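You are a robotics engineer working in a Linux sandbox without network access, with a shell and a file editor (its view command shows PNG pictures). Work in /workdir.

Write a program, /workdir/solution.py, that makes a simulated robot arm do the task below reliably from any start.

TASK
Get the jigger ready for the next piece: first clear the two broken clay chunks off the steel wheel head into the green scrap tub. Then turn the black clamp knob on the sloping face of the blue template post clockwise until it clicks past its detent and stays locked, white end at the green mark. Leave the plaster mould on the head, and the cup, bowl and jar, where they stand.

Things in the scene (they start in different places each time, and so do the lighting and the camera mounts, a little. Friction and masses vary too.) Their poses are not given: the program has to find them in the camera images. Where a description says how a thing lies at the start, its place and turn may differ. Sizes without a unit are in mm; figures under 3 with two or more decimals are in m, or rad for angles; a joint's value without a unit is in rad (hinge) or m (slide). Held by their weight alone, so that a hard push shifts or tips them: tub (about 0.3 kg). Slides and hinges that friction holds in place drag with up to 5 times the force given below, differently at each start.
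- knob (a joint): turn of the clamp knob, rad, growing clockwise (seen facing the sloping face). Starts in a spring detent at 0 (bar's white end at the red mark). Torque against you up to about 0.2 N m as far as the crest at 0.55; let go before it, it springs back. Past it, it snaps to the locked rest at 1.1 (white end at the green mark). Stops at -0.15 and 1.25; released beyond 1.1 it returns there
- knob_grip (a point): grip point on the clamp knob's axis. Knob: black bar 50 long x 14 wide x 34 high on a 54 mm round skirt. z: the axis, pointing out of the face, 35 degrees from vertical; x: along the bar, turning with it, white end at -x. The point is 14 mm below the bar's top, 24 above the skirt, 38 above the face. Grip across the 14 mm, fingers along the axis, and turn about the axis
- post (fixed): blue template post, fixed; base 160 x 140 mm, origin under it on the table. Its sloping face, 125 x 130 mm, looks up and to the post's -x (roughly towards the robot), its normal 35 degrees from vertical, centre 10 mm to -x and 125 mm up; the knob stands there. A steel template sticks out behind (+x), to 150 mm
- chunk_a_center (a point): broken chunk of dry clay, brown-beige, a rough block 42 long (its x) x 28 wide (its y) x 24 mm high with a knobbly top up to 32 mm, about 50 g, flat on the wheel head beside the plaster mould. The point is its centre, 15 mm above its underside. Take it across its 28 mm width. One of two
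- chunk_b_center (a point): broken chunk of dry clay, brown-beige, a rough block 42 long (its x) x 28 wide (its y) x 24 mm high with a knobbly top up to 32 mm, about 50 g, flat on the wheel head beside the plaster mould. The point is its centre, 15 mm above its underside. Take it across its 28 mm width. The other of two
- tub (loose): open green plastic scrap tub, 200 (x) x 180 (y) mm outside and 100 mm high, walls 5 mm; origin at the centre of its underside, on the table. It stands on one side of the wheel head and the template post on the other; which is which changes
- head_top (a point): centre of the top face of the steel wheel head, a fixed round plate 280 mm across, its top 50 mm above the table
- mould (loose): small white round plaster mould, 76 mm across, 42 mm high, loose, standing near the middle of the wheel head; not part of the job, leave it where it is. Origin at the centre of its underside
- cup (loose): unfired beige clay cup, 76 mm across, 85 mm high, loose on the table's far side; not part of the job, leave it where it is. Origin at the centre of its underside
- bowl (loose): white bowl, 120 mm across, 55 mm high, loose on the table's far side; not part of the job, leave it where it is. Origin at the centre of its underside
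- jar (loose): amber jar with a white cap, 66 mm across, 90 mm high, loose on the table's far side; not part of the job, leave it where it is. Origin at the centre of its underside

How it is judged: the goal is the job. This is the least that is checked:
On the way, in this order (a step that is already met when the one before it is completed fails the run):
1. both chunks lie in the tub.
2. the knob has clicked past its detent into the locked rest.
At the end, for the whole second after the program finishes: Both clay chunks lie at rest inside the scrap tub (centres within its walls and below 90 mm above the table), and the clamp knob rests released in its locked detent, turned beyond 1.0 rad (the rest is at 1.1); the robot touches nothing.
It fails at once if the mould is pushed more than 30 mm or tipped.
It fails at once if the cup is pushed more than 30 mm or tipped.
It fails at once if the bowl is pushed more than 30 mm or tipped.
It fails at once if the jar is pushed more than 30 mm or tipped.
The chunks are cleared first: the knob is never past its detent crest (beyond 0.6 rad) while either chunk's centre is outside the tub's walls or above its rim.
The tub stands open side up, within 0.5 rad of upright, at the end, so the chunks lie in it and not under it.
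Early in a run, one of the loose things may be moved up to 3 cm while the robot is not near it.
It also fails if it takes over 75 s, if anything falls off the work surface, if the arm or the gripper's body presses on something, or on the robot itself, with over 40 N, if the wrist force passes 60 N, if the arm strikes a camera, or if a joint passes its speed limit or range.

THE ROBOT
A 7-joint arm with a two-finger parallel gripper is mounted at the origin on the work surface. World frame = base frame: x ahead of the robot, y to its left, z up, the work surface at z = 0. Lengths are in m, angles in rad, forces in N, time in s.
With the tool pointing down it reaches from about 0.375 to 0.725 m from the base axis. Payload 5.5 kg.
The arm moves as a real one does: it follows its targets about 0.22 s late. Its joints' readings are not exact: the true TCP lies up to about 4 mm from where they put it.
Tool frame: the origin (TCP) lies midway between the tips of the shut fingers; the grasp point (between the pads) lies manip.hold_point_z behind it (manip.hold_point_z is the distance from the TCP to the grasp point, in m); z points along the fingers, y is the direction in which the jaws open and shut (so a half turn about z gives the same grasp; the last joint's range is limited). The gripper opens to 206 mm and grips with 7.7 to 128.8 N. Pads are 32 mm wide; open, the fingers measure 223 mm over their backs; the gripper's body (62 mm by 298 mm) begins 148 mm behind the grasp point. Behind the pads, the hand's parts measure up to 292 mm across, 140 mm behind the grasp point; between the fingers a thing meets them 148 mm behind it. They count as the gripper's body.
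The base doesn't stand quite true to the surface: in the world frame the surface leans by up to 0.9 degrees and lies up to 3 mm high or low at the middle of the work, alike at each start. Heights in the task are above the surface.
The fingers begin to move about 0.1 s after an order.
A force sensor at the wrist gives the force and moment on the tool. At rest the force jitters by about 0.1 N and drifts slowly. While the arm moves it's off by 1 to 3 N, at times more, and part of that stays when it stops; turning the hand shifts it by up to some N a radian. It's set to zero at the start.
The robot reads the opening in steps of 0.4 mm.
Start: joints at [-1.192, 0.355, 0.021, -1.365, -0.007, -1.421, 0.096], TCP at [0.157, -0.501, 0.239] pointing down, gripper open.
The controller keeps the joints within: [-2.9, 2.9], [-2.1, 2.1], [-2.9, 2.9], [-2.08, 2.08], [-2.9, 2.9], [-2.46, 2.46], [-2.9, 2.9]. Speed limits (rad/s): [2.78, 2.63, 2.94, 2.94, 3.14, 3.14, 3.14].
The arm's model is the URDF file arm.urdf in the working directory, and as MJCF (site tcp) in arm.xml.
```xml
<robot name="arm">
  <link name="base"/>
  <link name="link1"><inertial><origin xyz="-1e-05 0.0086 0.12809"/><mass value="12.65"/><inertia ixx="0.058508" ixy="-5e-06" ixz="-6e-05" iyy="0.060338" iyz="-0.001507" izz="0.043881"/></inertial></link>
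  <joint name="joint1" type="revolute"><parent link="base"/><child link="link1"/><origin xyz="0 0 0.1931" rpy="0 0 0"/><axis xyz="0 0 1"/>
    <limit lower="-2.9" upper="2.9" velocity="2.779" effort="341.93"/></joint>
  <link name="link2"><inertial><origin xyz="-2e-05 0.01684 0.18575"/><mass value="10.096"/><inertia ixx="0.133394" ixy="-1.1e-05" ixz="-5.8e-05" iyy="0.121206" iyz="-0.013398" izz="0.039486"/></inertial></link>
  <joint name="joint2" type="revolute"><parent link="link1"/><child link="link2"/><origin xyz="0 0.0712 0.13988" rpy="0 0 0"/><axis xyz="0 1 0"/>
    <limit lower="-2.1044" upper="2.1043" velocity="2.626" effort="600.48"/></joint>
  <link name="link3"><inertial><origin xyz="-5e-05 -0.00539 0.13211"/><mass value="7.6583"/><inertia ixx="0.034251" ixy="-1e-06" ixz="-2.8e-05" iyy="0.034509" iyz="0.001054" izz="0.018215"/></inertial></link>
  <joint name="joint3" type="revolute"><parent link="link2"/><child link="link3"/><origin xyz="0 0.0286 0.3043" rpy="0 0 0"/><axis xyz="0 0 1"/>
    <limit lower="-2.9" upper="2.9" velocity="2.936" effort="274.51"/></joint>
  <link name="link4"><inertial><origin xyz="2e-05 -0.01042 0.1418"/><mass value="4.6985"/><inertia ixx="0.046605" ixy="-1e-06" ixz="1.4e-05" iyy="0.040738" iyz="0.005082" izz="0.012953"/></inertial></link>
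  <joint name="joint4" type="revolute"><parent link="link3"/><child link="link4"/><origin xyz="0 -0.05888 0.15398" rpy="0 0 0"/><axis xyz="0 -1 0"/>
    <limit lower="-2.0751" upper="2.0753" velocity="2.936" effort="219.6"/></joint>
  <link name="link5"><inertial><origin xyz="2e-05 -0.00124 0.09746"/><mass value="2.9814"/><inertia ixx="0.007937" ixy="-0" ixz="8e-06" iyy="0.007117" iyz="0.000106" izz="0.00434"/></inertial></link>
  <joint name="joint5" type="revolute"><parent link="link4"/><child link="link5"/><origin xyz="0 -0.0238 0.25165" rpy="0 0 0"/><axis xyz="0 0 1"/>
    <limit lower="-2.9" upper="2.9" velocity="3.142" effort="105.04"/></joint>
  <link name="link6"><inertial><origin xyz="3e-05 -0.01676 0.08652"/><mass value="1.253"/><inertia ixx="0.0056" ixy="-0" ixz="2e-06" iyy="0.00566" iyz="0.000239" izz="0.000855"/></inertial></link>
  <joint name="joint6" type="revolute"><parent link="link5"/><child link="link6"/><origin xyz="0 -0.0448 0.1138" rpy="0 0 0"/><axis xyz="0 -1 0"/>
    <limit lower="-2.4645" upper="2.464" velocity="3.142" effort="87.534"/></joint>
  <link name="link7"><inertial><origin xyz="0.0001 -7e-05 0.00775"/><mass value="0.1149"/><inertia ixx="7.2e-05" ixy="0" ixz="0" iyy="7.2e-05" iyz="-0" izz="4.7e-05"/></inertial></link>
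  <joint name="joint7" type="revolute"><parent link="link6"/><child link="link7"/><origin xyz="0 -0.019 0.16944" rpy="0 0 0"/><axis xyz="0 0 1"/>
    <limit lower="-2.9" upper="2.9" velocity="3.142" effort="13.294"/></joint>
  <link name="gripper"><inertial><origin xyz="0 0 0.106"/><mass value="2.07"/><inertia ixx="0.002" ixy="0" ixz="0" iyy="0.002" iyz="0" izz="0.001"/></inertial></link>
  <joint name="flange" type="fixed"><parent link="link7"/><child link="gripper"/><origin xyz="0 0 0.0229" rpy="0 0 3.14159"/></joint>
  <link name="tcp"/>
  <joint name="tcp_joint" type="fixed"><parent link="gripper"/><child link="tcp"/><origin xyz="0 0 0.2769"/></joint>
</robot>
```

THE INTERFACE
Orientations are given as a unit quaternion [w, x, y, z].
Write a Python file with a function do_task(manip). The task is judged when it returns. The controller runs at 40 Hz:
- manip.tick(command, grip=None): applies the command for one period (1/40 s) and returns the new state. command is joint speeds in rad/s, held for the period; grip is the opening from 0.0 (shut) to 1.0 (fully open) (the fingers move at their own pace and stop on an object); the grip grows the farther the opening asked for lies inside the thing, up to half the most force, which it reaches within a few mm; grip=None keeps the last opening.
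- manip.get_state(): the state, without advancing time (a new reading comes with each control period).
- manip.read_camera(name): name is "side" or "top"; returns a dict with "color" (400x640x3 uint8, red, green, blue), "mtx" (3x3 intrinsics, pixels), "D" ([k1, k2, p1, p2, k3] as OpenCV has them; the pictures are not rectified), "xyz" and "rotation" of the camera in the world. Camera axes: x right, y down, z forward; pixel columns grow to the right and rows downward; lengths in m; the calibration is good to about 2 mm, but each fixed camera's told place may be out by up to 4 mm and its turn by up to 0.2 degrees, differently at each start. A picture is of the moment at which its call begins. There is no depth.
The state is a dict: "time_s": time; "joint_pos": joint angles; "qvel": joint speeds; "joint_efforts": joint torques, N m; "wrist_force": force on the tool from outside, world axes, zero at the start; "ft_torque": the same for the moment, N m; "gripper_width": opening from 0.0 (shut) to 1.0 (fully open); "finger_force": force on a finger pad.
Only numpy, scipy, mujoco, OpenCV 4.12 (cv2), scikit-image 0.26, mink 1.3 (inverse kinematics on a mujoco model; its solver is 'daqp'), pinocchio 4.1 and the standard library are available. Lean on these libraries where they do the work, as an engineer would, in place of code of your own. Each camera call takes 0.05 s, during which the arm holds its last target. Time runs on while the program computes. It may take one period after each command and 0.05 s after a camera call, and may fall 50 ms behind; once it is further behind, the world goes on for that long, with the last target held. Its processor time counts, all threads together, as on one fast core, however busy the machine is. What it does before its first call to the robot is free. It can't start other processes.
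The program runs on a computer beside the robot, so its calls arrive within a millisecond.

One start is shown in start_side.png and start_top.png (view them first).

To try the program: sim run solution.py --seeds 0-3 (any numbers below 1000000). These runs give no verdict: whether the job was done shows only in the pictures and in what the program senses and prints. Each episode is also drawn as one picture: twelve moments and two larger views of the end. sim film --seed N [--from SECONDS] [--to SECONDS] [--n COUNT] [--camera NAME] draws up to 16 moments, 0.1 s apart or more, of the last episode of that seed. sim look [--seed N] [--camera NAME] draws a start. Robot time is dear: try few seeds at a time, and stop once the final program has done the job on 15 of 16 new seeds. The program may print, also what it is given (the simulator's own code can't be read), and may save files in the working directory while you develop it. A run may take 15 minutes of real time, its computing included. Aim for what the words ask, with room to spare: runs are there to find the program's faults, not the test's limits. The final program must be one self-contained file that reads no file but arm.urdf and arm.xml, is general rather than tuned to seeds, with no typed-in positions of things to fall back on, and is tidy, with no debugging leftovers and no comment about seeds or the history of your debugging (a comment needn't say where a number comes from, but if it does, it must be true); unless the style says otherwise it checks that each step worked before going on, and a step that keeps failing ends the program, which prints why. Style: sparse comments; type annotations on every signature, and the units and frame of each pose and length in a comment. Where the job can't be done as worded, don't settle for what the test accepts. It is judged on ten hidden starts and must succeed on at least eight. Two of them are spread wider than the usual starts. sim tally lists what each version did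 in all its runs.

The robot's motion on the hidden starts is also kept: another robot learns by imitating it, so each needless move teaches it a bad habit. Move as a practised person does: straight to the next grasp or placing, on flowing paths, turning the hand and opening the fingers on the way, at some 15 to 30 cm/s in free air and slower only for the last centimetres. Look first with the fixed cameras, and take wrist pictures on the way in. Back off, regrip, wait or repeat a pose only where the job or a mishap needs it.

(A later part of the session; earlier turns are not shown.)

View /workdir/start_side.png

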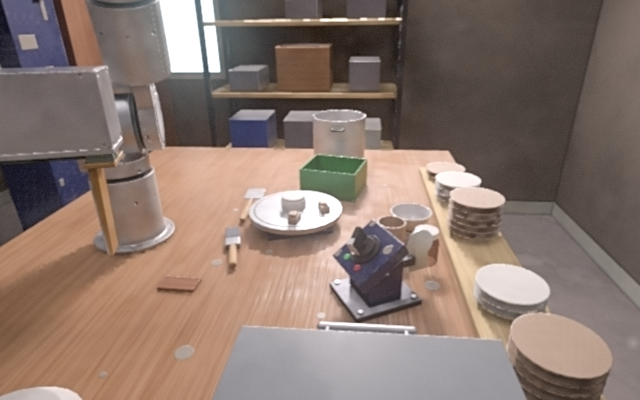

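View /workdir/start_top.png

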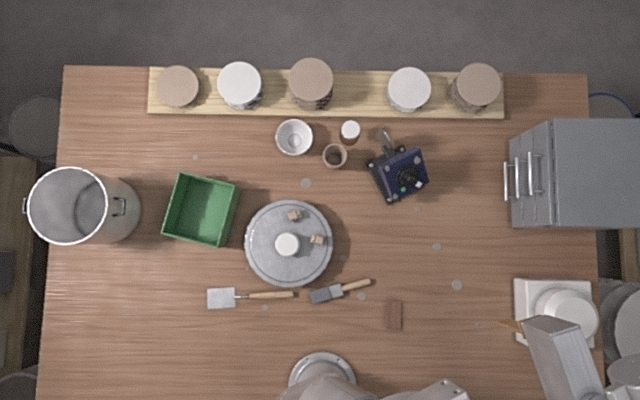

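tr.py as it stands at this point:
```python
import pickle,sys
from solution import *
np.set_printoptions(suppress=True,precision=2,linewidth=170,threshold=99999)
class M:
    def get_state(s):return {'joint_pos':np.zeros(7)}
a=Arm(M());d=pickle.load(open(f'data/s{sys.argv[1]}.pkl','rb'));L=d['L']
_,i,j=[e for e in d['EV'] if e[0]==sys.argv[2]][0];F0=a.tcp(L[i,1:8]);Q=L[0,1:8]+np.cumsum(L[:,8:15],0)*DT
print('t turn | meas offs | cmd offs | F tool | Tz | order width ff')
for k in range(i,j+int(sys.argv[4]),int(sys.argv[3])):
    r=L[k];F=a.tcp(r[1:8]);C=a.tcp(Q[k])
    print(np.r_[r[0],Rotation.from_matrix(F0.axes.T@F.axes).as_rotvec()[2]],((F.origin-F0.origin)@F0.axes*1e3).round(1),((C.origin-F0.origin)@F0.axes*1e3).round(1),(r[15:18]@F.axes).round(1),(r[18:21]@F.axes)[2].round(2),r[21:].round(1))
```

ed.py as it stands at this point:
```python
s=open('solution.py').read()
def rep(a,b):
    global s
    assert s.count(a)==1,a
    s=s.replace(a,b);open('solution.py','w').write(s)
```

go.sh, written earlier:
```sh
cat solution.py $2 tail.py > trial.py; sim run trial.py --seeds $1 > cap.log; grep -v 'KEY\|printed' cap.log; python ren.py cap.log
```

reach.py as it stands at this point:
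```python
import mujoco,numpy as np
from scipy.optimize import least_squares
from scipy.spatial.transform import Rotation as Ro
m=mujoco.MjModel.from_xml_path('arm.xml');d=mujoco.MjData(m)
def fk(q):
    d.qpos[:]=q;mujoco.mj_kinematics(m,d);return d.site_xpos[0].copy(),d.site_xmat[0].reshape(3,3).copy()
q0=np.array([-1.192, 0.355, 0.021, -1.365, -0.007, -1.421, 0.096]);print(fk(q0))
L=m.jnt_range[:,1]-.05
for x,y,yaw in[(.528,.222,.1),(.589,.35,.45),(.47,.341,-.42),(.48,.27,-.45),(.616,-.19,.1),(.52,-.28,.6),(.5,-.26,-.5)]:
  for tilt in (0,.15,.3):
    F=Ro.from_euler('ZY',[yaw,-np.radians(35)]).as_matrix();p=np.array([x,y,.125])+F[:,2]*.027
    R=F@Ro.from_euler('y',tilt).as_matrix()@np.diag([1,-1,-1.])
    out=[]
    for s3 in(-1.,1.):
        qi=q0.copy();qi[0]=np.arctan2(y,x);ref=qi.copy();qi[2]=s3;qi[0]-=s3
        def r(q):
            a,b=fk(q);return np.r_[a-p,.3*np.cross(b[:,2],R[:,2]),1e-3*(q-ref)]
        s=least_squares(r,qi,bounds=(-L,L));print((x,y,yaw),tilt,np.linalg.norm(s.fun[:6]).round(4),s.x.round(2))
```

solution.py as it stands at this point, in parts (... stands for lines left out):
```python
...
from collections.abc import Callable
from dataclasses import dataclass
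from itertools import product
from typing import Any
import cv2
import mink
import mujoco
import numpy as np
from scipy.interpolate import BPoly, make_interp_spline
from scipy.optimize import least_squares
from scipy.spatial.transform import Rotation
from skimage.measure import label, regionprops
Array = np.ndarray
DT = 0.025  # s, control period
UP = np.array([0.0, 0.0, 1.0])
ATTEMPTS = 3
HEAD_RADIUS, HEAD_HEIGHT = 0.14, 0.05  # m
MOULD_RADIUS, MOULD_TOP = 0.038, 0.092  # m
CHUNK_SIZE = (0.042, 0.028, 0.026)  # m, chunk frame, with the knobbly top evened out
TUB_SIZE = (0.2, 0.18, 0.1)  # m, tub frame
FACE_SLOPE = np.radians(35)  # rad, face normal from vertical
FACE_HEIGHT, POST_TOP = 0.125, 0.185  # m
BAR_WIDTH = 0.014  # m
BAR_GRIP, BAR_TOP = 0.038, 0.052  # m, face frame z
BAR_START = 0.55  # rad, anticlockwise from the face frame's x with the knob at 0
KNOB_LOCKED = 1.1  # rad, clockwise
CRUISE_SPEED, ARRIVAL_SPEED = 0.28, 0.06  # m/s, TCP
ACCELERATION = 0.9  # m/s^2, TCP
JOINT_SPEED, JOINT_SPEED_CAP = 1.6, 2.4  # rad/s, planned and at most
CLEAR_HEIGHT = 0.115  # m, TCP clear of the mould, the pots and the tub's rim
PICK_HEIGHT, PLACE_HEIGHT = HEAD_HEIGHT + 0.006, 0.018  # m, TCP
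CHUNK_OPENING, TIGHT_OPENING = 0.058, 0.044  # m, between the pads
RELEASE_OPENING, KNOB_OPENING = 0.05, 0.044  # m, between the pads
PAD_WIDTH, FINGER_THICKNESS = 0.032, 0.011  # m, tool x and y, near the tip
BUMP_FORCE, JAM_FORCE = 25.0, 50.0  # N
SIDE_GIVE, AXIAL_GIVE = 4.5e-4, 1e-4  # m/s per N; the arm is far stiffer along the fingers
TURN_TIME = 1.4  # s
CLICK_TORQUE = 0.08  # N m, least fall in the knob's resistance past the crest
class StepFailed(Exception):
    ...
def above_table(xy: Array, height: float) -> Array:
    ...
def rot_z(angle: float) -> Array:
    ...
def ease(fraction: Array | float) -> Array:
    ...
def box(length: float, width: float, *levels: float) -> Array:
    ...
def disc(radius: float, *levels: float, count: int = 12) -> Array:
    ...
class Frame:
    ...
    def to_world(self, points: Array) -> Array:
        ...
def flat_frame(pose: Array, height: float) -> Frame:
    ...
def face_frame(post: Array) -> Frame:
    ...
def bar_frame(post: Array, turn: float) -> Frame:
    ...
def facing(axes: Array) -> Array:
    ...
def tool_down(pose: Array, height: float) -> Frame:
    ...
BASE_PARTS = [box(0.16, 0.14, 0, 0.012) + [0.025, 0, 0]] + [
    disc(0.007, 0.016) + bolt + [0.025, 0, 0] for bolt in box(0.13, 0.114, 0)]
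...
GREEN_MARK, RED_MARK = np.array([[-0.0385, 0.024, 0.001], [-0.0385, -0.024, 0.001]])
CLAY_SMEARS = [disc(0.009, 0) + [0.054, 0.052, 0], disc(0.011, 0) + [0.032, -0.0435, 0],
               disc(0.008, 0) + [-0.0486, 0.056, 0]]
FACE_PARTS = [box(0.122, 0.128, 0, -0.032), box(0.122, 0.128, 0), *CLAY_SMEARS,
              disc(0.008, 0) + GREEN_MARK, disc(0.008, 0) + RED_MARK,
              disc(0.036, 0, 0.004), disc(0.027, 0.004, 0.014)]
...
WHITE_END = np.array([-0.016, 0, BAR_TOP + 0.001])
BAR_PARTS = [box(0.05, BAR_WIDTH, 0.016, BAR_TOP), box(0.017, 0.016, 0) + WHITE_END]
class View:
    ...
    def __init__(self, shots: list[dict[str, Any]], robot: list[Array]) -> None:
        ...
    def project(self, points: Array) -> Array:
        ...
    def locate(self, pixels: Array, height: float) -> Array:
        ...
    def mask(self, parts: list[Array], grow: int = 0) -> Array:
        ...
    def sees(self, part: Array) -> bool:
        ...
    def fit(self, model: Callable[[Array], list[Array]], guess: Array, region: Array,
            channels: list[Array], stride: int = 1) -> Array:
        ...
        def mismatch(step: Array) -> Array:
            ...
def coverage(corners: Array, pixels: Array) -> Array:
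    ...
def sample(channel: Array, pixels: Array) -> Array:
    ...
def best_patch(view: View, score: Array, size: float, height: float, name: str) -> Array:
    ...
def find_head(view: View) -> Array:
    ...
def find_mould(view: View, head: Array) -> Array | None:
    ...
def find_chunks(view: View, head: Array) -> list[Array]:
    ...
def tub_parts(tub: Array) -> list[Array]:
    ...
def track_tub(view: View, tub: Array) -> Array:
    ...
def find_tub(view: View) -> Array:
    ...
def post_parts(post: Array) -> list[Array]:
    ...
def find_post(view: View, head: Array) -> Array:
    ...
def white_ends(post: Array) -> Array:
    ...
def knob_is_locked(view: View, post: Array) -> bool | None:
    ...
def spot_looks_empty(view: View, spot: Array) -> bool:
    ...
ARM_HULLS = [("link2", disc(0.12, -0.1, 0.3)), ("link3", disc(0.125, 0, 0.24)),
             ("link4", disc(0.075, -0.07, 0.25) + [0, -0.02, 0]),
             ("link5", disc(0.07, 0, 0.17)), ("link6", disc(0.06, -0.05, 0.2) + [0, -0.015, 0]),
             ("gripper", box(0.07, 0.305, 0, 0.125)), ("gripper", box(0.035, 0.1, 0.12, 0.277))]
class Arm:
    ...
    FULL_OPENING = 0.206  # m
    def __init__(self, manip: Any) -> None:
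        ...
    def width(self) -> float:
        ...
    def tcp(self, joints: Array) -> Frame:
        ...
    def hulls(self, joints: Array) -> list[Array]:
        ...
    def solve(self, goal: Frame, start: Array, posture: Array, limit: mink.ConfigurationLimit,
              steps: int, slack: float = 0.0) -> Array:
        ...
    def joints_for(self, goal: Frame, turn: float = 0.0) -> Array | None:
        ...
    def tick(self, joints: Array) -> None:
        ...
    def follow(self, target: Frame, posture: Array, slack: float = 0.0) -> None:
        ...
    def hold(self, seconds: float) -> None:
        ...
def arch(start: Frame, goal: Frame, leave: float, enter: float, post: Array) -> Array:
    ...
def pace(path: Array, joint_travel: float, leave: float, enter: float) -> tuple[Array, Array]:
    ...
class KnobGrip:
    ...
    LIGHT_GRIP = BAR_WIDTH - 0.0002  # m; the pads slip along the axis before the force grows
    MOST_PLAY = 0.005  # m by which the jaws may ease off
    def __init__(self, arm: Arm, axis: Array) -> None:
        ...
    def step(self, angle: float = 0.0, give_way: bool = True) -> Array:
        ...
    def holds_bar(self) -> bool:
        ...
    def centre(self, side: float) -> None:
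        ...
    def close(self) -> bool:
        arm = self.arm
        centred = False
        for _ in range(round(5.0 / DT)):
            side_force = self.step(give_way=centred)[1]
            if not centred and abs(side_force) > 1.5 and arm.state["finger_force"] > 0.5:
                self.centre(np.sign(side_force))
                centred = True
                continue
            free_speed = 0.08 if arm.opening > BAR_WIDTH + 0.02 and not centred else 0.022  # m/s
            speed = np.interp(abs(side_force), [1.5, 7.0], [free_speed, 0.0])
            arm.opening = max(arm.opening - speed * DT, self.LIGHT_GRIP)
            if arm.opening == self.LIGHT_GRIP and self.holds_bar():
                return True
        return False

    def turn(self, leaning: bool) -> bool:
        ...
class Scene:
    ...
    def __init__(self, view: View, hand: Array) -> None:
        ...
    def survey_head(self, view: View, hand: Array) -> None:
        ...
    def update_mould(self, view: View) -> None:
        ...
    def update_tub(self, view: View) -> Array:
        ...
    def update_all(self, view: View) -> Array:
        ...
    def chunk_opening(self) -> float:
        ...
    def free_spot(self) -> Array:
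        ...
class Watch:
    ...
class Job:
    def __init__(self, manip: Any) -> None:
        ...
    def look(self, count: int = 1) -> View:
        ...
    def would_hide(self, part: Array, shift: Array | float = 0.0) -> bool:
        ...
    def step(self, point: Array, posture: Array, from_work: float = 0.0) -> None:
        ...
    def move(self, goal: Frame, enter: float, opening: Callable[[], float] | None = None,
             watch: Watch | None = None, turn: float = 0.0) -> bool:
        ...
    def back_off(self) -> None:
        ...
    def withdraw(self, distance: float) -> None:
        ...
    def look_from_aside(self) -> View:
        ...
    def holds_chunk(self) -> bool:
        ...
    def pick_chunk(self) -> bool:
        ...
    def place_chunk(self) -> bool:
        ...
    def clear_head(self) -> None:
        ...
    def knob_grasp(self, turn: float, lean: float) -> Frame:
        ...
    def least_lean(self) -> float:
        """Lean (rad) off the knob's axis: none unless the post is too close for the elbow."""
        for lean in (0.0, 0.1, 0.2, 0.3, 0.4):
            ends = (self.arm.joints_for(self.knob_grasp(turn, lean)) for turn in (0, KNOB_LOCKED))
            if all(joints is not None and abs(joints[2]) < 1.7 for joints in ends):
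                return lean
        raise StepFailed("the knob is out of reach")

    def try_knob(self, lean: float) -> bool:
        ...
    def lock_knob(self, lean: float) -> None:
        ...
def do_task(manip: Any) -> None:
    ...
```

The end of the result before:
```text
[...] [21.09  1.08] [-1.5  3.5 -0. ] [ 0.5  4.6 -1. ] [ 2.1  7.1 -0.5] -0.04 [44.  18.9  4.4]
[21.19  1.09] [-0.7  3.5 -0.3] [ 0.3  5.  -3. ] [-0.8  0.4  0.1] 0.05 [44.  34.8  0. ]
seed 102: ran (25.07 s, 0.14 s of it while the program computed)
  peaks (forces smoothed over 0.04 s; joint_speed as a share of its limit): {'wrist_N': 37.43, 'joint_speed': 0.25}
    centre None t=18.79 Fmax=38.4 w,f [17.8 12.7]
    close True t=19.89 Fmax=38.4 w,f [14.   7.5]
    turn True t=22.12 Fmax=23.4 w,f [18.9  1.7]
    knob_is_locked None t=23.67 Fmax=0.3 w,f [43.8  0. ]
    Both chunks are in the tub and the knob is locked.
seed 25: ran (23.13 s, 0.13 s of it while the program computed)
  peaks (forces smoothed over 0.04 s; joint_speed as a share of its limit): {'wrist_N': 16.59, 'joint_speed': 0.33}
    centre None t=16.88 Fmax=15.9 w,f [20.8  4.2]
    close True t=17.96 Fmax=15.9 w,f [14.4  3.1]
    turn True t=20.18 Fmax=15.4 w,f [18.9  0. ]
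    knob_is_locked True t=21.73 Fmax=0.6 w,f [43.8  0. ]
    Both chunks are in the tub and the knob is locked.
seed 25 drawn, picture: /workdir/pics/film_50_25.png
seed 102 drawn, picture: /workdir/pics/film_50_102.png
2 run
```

```bash
cd /workdir; python tr.py 102 centre 1 12; python - <<'E'
exec(open('reach.py').read().split('for x,y,yaw')[0]);L=np.array([2.9,2.1,2.9,2.075,2.9,2.46,2.9])
F=Ro.from_euler('ZY',[.22,-np.radians(35)]).as_matrix();p=np.array([.46,.23,.12])+F[:,2]*.0265;rng=np.random.default_rng(0)
def r(q):
    a,b=fk(q);return np.r_[a-p,.3*(b[:,2]+F[:,2]),3e-4*q[3]]
S=[least_squares(r,rng.uniform(-L,L)*.8,bounds=(-L,L)) for _ in range(30)]
for s in sorted(S,key=lambda s:s.cost)[:20:3]:print(np.linalg.norm(s.fun[:6]).round(4),s.x.round(2))
E
```

```text
t turn | meas offs | cmd offs | F tool | Tz | order width ff
[18.52  0.  ] [0. 0. 0.] [-0.7  0.6  0.5] [ -3.3 -11.5  -3.8] -0.0 [17.5 20.   5.9]
[18.54 -0.  ] [-0.  -0.1  0. ] [-0.7 -0.2  0.5] [ -4.  -18.2  -6.9] -0.02 [17.5 19.6  8.9]
[18.57 -0.  ] [ 0.  -0.3  0. ] [-0.7 -1.2  0.5] [ -7.1 -24.3 -11.9] -0.03 [17.5 18.9 12.2]
[18.59 -0.  ] [ 0.  -0.4  0.1] [-0.7 -2.   0.5] [ -8.1 -30.1 -15.5] -0.01 [17.5 18.5 15.1]
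[18.62  0.  ] [ 0.  -0.6  0.1] [-0.7 -2.3  0.5] [ -8.  -30.4 -18.3] -0.01 [17.5 18.1 15.2]
[18.64  0.  ] [ 0.  -0.7  0.1] [-0.7 -2.3  0.5] [ -8.2 -29.9 -19.8] -0.05 [17.5 18.1 14.8]
[18.67  0.  ] [ 0.  -0.7  0.1] [-0.7 -2.3  0.5] [ -8.2 -30.8 -20.1] -0.02 [17.5 18.1 15.4]
[18.69  0.  ] [ 0.  -0.7  0.1] [-0.7 -2.3  0.5] [ -8.3 -31.6 -20.3] -0.04 [17.5 18.1 15.7]
[18.72  0.  ] [ 0.  -0.7  0.1] [-0.7 -2.3  0.5] [ -8.4 -31.5 -20.1] -0.03 [17.5 17.8 15.8]
[18.74  0.  ] [ 0.  -0.8  0.1] [-0.7 -2.3  0.5] [ -8.1 -29.8 -18.2] -0.03 [17.5 17.8 14.9]
[18.77  0.  ] [ 0.  -0.8  0.1] [-0.7 -2.3  0.5] [ -8.1 -27.6 -16.9] -0.04 [17.5 17.8 13.8]
[18.79  0.  ] [ 0.  -0.9  0.1] [-0.7 -2.3  0.5] [ -7.9 -25.5 -18.6] -0.04 [17.5 17.8 12.7]
[18.82  0.  ] [ 0.  -0.9  0.1] [-0.7 -2.3  0.5] [ -8.2 -23.7 -21.6] -0.04 [17.5 17.8 11.8]
[18.84  0.  ] [ 0.  -0.9  0.1] [-0.8 -2.6  0.4] [ -8.4 -22.4 -22.8] -0.03 [17.5 17.8 11.1]
[18.87  0.  ] [ 0.  -1.   0.2] [-0.9 -2.8  0.4] [ -6.  -21.4 -20.3] -0.03 [17.5 17.8 10.7]
[18.89  0.  ] [ 0.  -1.   0.2] [-0.9 -3.   0.3] [ -5.4 -21.  -19.7] -0.03 [17.5 17.8 10.5]
[18.92  0.  ] [ 0.  -1.   0.2] [-1.  -3.3  0.3] [ -5.4 -20.6 -20. ] -0.05 [17.5 17.8 10.3]
[18.94  0.  ] [ 0.  -1.   0.2] [-1.  -3.5  0.2] [ -5.4 -19.7 -19.4] -0.06 [17.5 17.8  9.9]
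[18.97  0.  ] [ 0.  -1.   0.2] [-1.  -3.7  0.2] [ -5.2 -18.7 -18.1] -0.06 [17.5 17.8  9.3]
[18.99  0.  ] [ 0.  -1.1  0.2] [-1.1 -3.9  0.1] [ -5.1 -17.  -16.7] -0.07 [17.5 17.8  8.5]
[19.02  0.01] [ 0.  -1.1  0.2] [-1.1 -4.1  0.1] [ -4.6 -15.4 -15.1] -0.05 [17.5 17.8  7.7]
[19.04  0.01] [ 0.  -1.2  0.2] [-1.2 -4.2  0. ] [ -3.4 -13.7 -14.1] -0.04 [17.5 17.8  6.8]
[19.07  0.01] [-0.  -1.2  0.2] [-1.2 -4.4  0. ] [ -1.3 -11.8 -11.8] -0.05 [17.5 17.8  5.8]
[19.09  0.01] [-0.  -1.2  0.2] [-1.2 -4.5 -0. ] [-0.3 -9.7 -9.5] -0.05 [17.5 17.8  4.8]
(array([ 0.15753679, -0.50113788,  0.23852029]), array([[ 2.98890343e-01, -9.54287270e-01,  6.06997912e-04],
       [-9.54287256e-01, -2.98890637e-01, -4.69361757e-04],
       [ 6.29331942e-04, -4.38962676e-04, -9.99999706e-01]]))
0.0 [ 1.69  0.82  1.24  2.05 -1.94 -1.01  1.55]
0.0 [ 1.69  0.82  1.24  2.05 -1.94 -1.01 -0.09]
0.0 [ 1.66  1.   -1.54 -2.05  1.48 -0.8   2.82]
0.0095 [-2.9  -0.18 -2.11 -2.07  2.22  0.88 -2.9 ]
0.0306 [ 1.3   0.21 -0.78 -2.07  2.89  0.42 -1.78]
0.0555 [1.51 0.29 1.65 2.07 0.48 0.59 2.53]
0.0555 [1.51 0.29 1.65 2.07 0.48 0.59 0.4 ]
```

```bash
cd /workdir; python - <<'E'
from ed import *
rep("not centred else 0.022","not centred else 0.017")
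rep("joints is not None and abs(joints[2]) < 1.7 for","joints is not None for")
E
sim run solution.py --seeds 200-207 | grep -v printed | tee f1.log
```

```text
seed 200: ran (21.97 s, 0.17 s of it while the program computed)
  peaks (forces smoothed over 0.04 s; joint_speed as a share of its limit): {'wrist_N': 24.21, 'joint_speed': 0.52}
    Both chunks are in the tub and the knob is locked.
seed 201: ran (20.8 s, 0.17 s of it while the program computed)
  peaks (forces smoothed over 0.04 s; joint_speed as a share of its limit): {'wrist_N': 25.0, 'joint_speed': 0.44}
    Both chunks are in the tub and the knob is locked.
seed 202: ran (23.45 s, 0.17 s of it while the program computed)
  peaks (forces smoothed over 0.04 s; joint_speed as a share of its limit): {'wrist_N': 15.95, 'joint_speed': 0.5}
    Both chunks are in the tub and the knob is locked.
seed 203: ran (23.28 s, 0.16 s of it while the program computed)
  peaks (forces smoothed over 0.04 s; joint_speed as a share of its limit): {'wrist_N': 24.16, 'joint_speed': 0.36}
    Both chunks are in the tub and the knob is locked.
seed 204: ran (20.42 s, 0.17 s of it while the program computed)
  peaks (forces smoothed over 0.04 s; joint_speed as a share of its limit): {'wrist_N': 20.84, 'joint_speed': 0.46}
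    Both chunks are in the tub and the knob is locked.
seed 205: ran (22.8 s, 0.15 s of it while the program computed)
  peaks (forces smoothed over 0.04 s; joint_speed as a share of its limit): {'wrist_N': 22.91, 'joint_speed': 0.26}
    Both chunks are in the tub and the knob is locked.
seed 206: ran (21.79 s, 0.12 s of it while the program computed)
  peaks (forces smoothed over 0.04 s; joint_speed as a share of its limit): {'wrist_N': 24.45, 'joint_speed': 0.5}
    Both chunks are in the tub and the knob is locked.
seed 207: ran (22.94 s, 0.14 s of it while the program computed)
  peaks (forces smoothed over 0.04 s; joint_speed as a share of its limit): {'wrist_N': 18.01, 'joint_speed': 0.44}
    Both chunks are in the tub and the knob is locked.
seed 200 drawn, picture: /workdir/pics/film_58_200.png
seed 201 drawn, picture: /workdir/pics/film_58_201.png
seed 202 drawn, picture: /workdir/pics/film_58_202.png
seed 203 drawn, picture: /workdir/pics/film_58_203.png
seed 204 drawn, picture: /workdir/pics/film_58_204.png
seed 205 drawn, picture: /workdir/pics/film_58_205.png
seed 206 drawn, picture: /workdir/pics/film_58_206.png
seed 207 drawn, picture: /workdir/pics/film_58_207.png
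8 run
```

```bash
cd /workdir; sim run solution.py --seeds 208-215 | grep -v 'printed\|drawn'; python - <<'E'
import cv2,glob,numpy as np
I=[];J=[]
for s in range(200,216):
    f=cv2.imread(glob.glob(f'pics/film_*_{s}.png')[0]);im=cv2.resize(f[780:1010,100:510],None,fx=1.2,fy=1.2,interpolation=cv2.INTER_CUBIC);cv2.putText(im,str(s),(5,18),0,.6,(0,255,255),2);I.append(im)
    J.append(cv2.resize(np.hstack([f[85:205,90:240],f[535:655,990:1140]]),None,fx=1.6,fy=1.6,interpolation=cv2.INTER_CUBIC))
for n,A in(('m',I),('m2',J)):cv2.imwrite(n+'.png',np.vstack([np.hstack(A[i:i+4]) for i in range(0,16,4)]))
E
sim tally solution.py
```

View /workdir/m.png

View /workdir/m2.png

```text
seed 208: ran (23.45 s, 0.17 s of it while the program computed)
  peaks (forces smoothed over 0.04 s; joint_speed as a share of its limit): {'wrist_N': 17.09, 'joint_speed': 0.5}
    Both chunks are in the tub and the knob is locked.
seed 209: stopped at 8.62 s: the force at the wrist passed 60 N (8.62 s, 0.16 s of it while the program computed)
  peaks (forces smoothed over 0.04 s; joint_speed as a share of its limit): {'wrist_N': 68.81, 'joint_speed': 0.24}
seed 210: ran (22.18 s, 0.18 s of it while the program computed)
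  peaks (forces smoothed over 0.04 s; joint_speed as a share of its limit): {'wrist_N': 27.5, 'joint_speed': 0.41}
    Both chunks are in the tub and the knob is locked.
seed 211: ran (22.2 s, 0.15 s of it while the program computed)
  peaks (forces smoothed over 0.04 s; joint_speed as a share of its limit): {'wrist_N': 25.46, 'joint_speed': 0.36}
    Both chunks are in the tub and the knob is locked.
seed 212: ran (23.26 s, 0.18 s of it while the program computed)
  peaks (forces smoothed over 0.04 s; joint_speed as a share of its limit): {'wrist_N': 18.04, 'joint_speed': 0.36}
    Both chunks are in the tub and the knob is locked.
seed 213: ran (22.06 s, 0.18 s of it while the program computed)
  peaks (forces smoothed over 0.04 s; joint_speed as a share of its limit): {'wrist_N': 16.23, 'joint_speed': 0.37}
    Both chunks are in the tub and the knob is locked.
seed 214: ran (22.62 s, 0.17 s of it while the program computed)
  peaks (forces smoothed over 0.04 s; joint_speed as a share of its limit): {'wrist_N': 21.59, 'joint_speed': 0.47}
    Both chunks are in the tub and the knob is locked.
seed 215: ran (21.32 s, 0.15 s of it while the program computed)
  peaks (forces smoothed over 0.04 s; joint_speed as a share of its limit): {'wrist_N': 17.76, 'joint_speed': 0.37}
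    Both chunks are in the tub and the knob is locked.
8 run
versions 1-1: 12 runs
version 2, idle.py: 6 runs, on seeds 12-17; peak wrist force 0 N, highest fall 0 mm
version 3, calib.py: 1 runs, on seeds 0; peak wrist force 52 N, highest fall 0 mm
version 4, trial.py: 3 runs, on seeds 18-20; peak wrist force 47 N, highest fall 3 mm
version 5, trial.py: 5 runs, on seeds 20-24; peak wrist force 61 N, highest fall 3 mm
version 6, trial.py: 4 runs, on seeds 22-25; peak wrist force 39 N, highest fall 3 mm
version 7, trial.py: 5 runs, on seeds 22-23,26-28; peak wrist force 32 N, highest fall 5 mm
version 8, trial.py: 2 runs, on seeds 29-30; peak wrist force 28 N, highest fall 4 mm
version 9, solution.py: 8 runs, on seeds 100-107; peak wrist force 54 N, highest fall 5 mm
version 10, trial.py: 1 runs, on seeds 105; peak wrist force 54 N, highest fall 2 mm
version 11, trial.py: 1 runs, on seeds 105; peak wrist force 28 N, highest fall 2 mm
version 12, trial.py: 2 runs, on seeds 25,102; peak wrist force 37 N, highest fall 4 mm
version 13, solution.py as it stands: 16 runs, on seeds 200-215; peak wrist force 69 N, highest fall 5 mm
```

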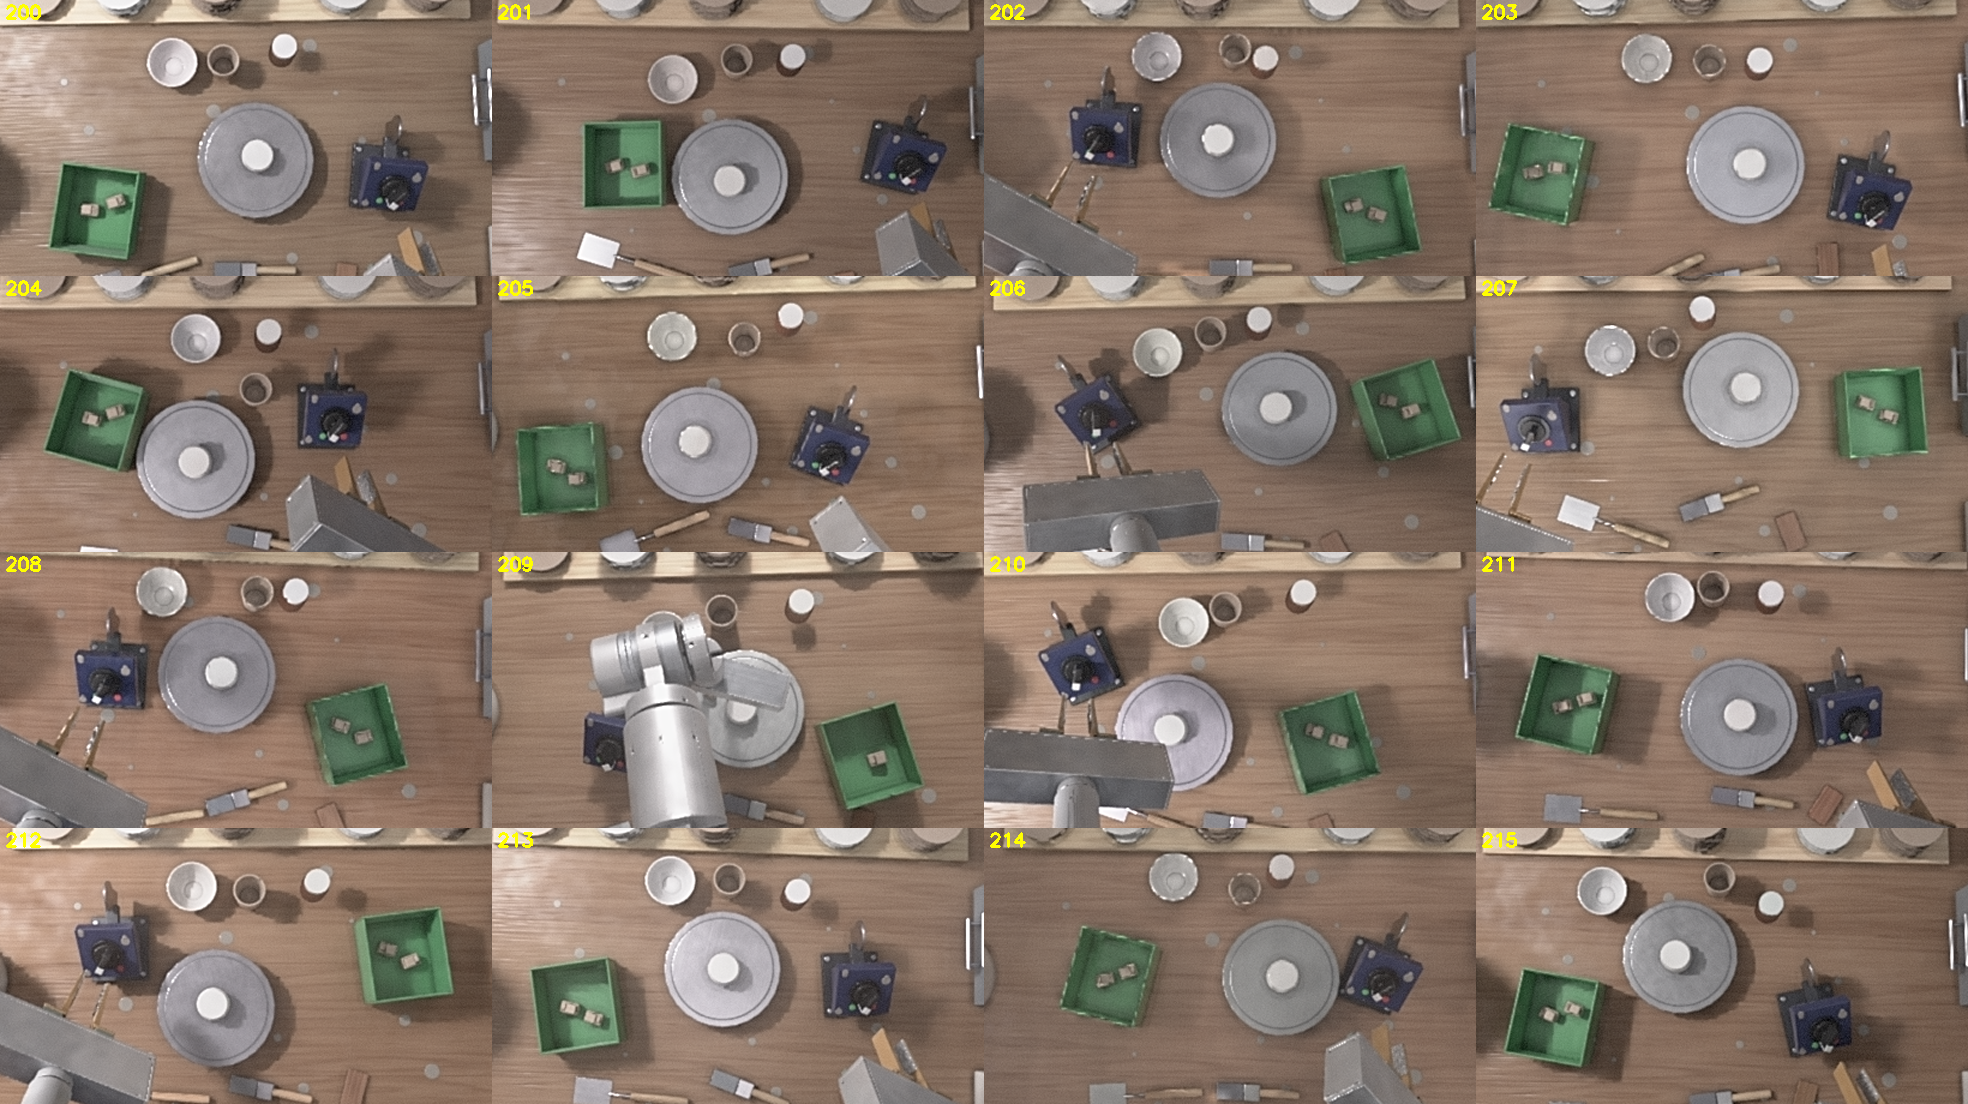

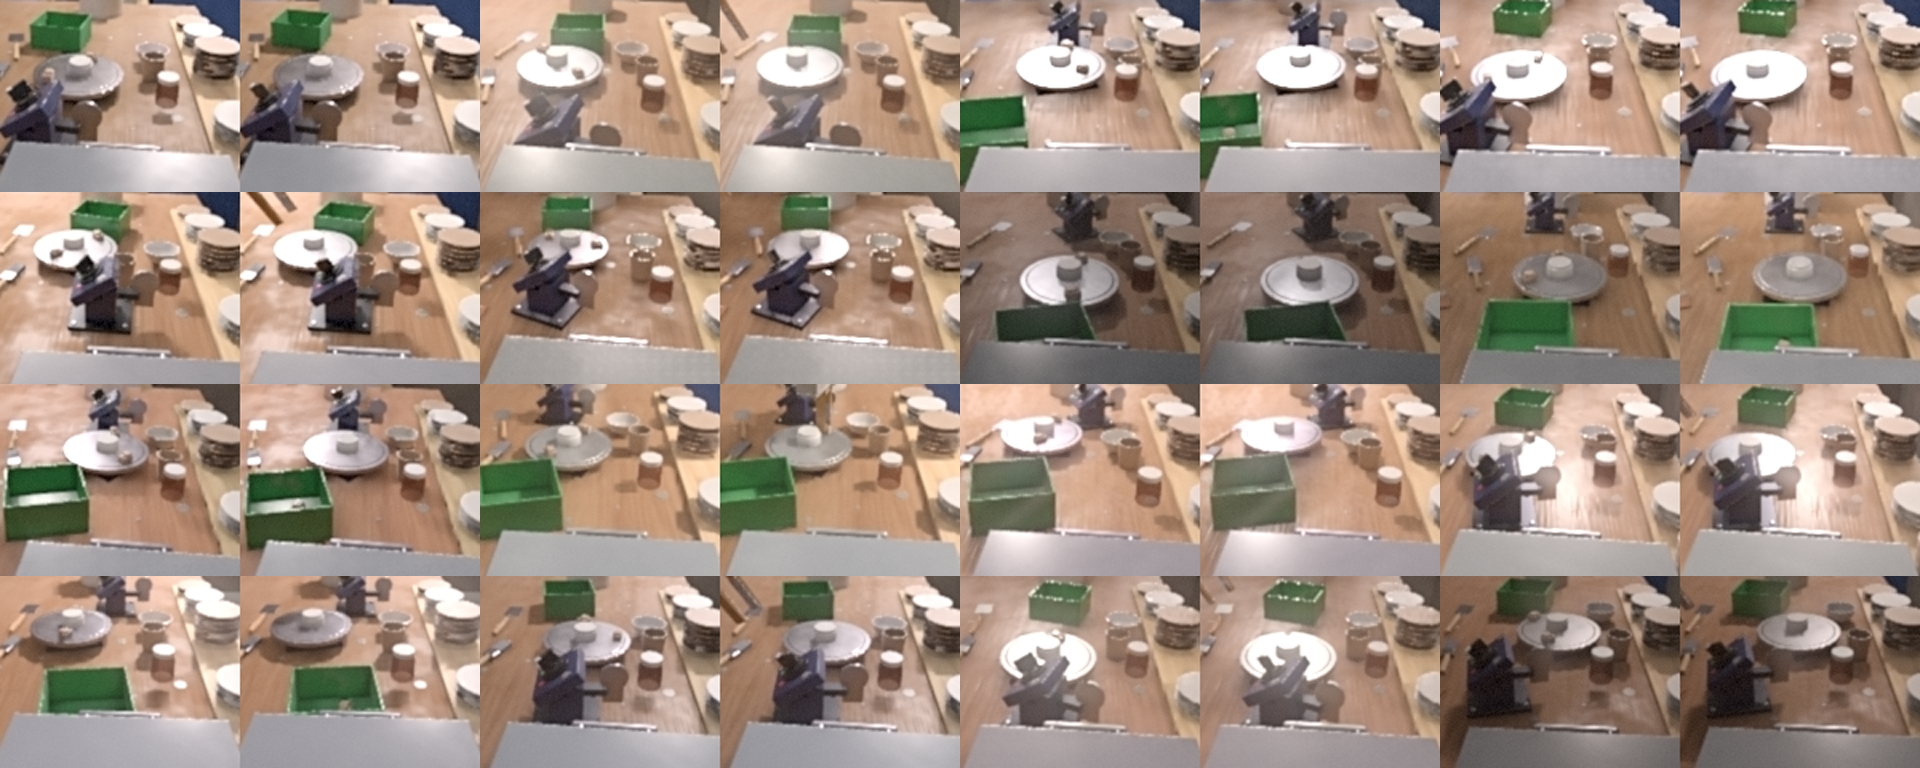

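```bash
cd /workdir; a=$(sim film --seed 209 --from 7.1 --to 8.62 --n 12 --camera side | grep -o '/workdir.*png'); cp $a a.png; b=$(sim film --seed 209 --from 6.4 --to 8.62 --n 12 --camera top| grep -o '/workdir.*png'); cp $b b.png; c=$(sim look --seed 209 --camera top| grep -o '/workdir.*png'); cp $c c0.png; python -c "
import cv2;cv2.imwrite('c.png',cv2.resize(cv2.imread('c0.png')[130:310,170:410],None,fx=5,fy=5,interpolation=cv2.INTER_CUBIC))"
```

View /workdir/a.png

View /workdir/b.png

View /workdir/c.png

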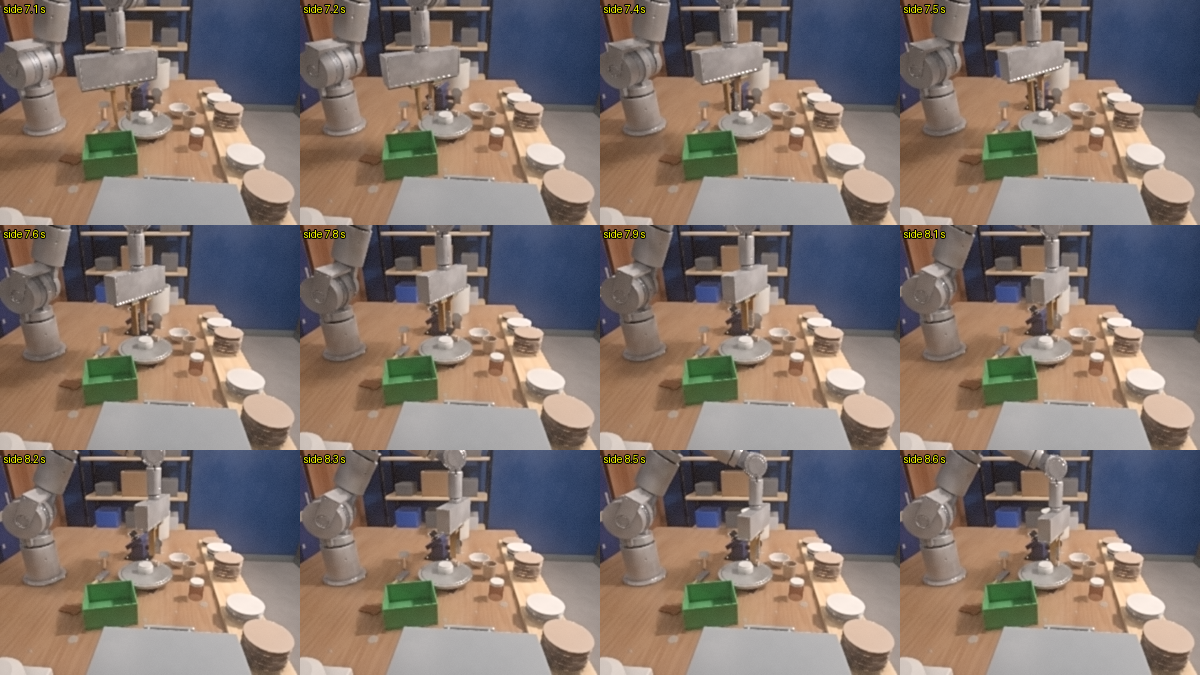

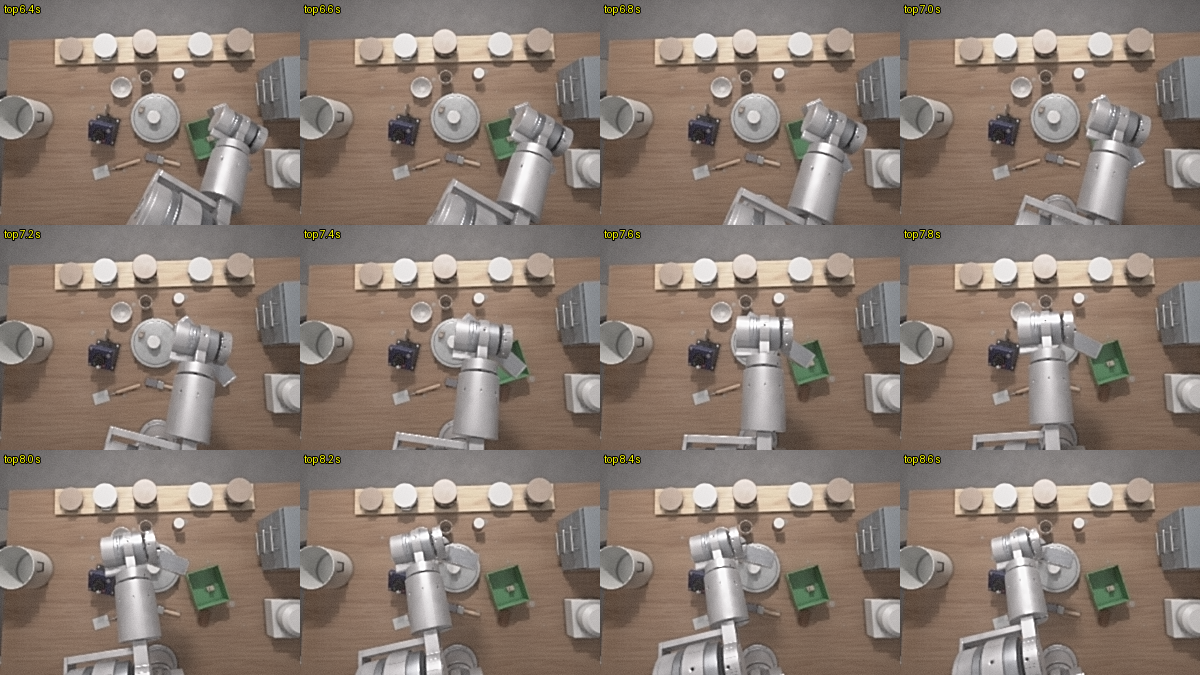

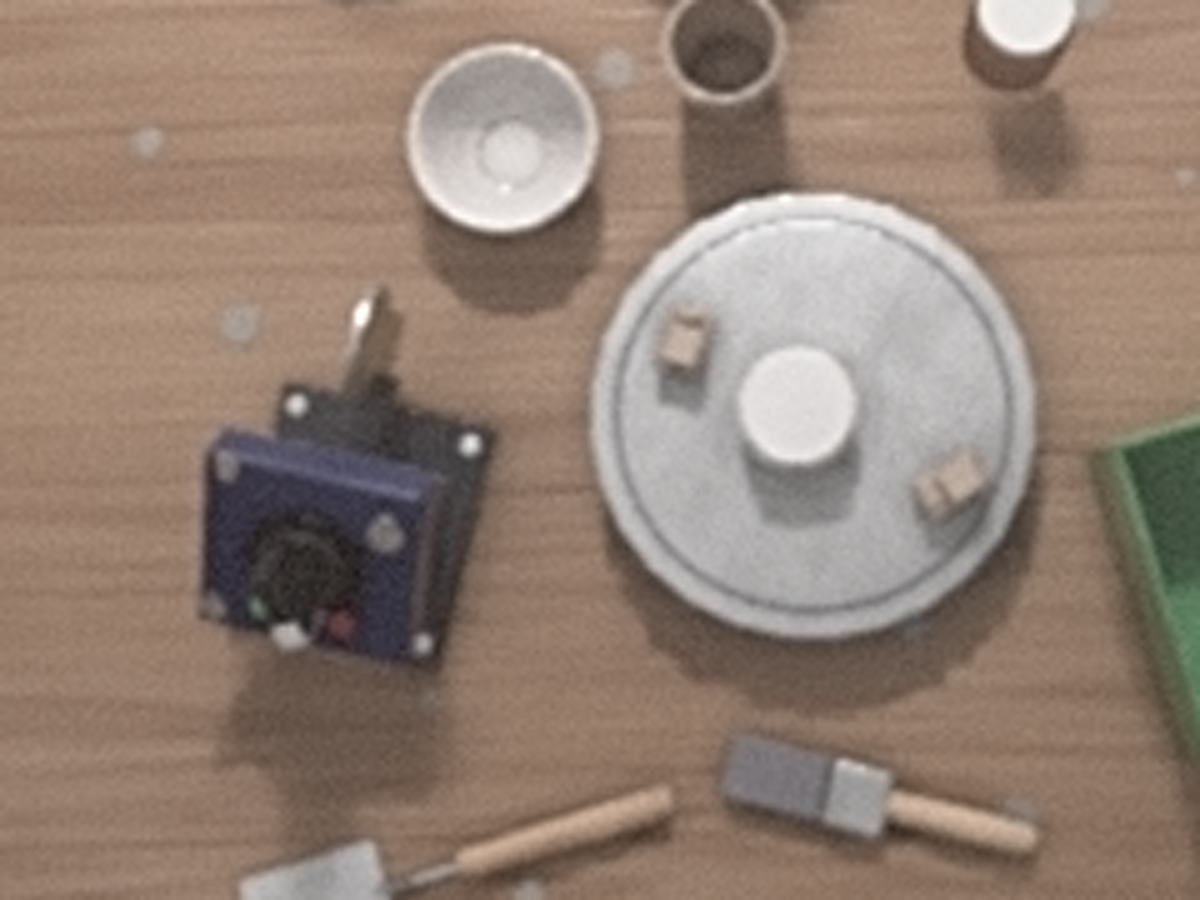

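```bash
cd /workdir; rm -rf data __pycache__ capture.py ren.py mont.py zoom.py idle.py reach.py geo.py calib.py vis.py occ.py dbg.py tail.py go.sh trial.py tr.py ed.py st.py kin.py inj.py ck.py ck2.py cap.log f1.log m.png m2.png m_*.png a.png b.png c.png c0.png; ls; sim tally solution.py | tail -1
```

```text
arm.urdf
arm.xml
pics
solution.py
start_side.png
start_top.png
version 13, solution.py as it stands: 16 runs, on seeds 200-215; peak wrist force 69 N, highest fall 5 mm
```

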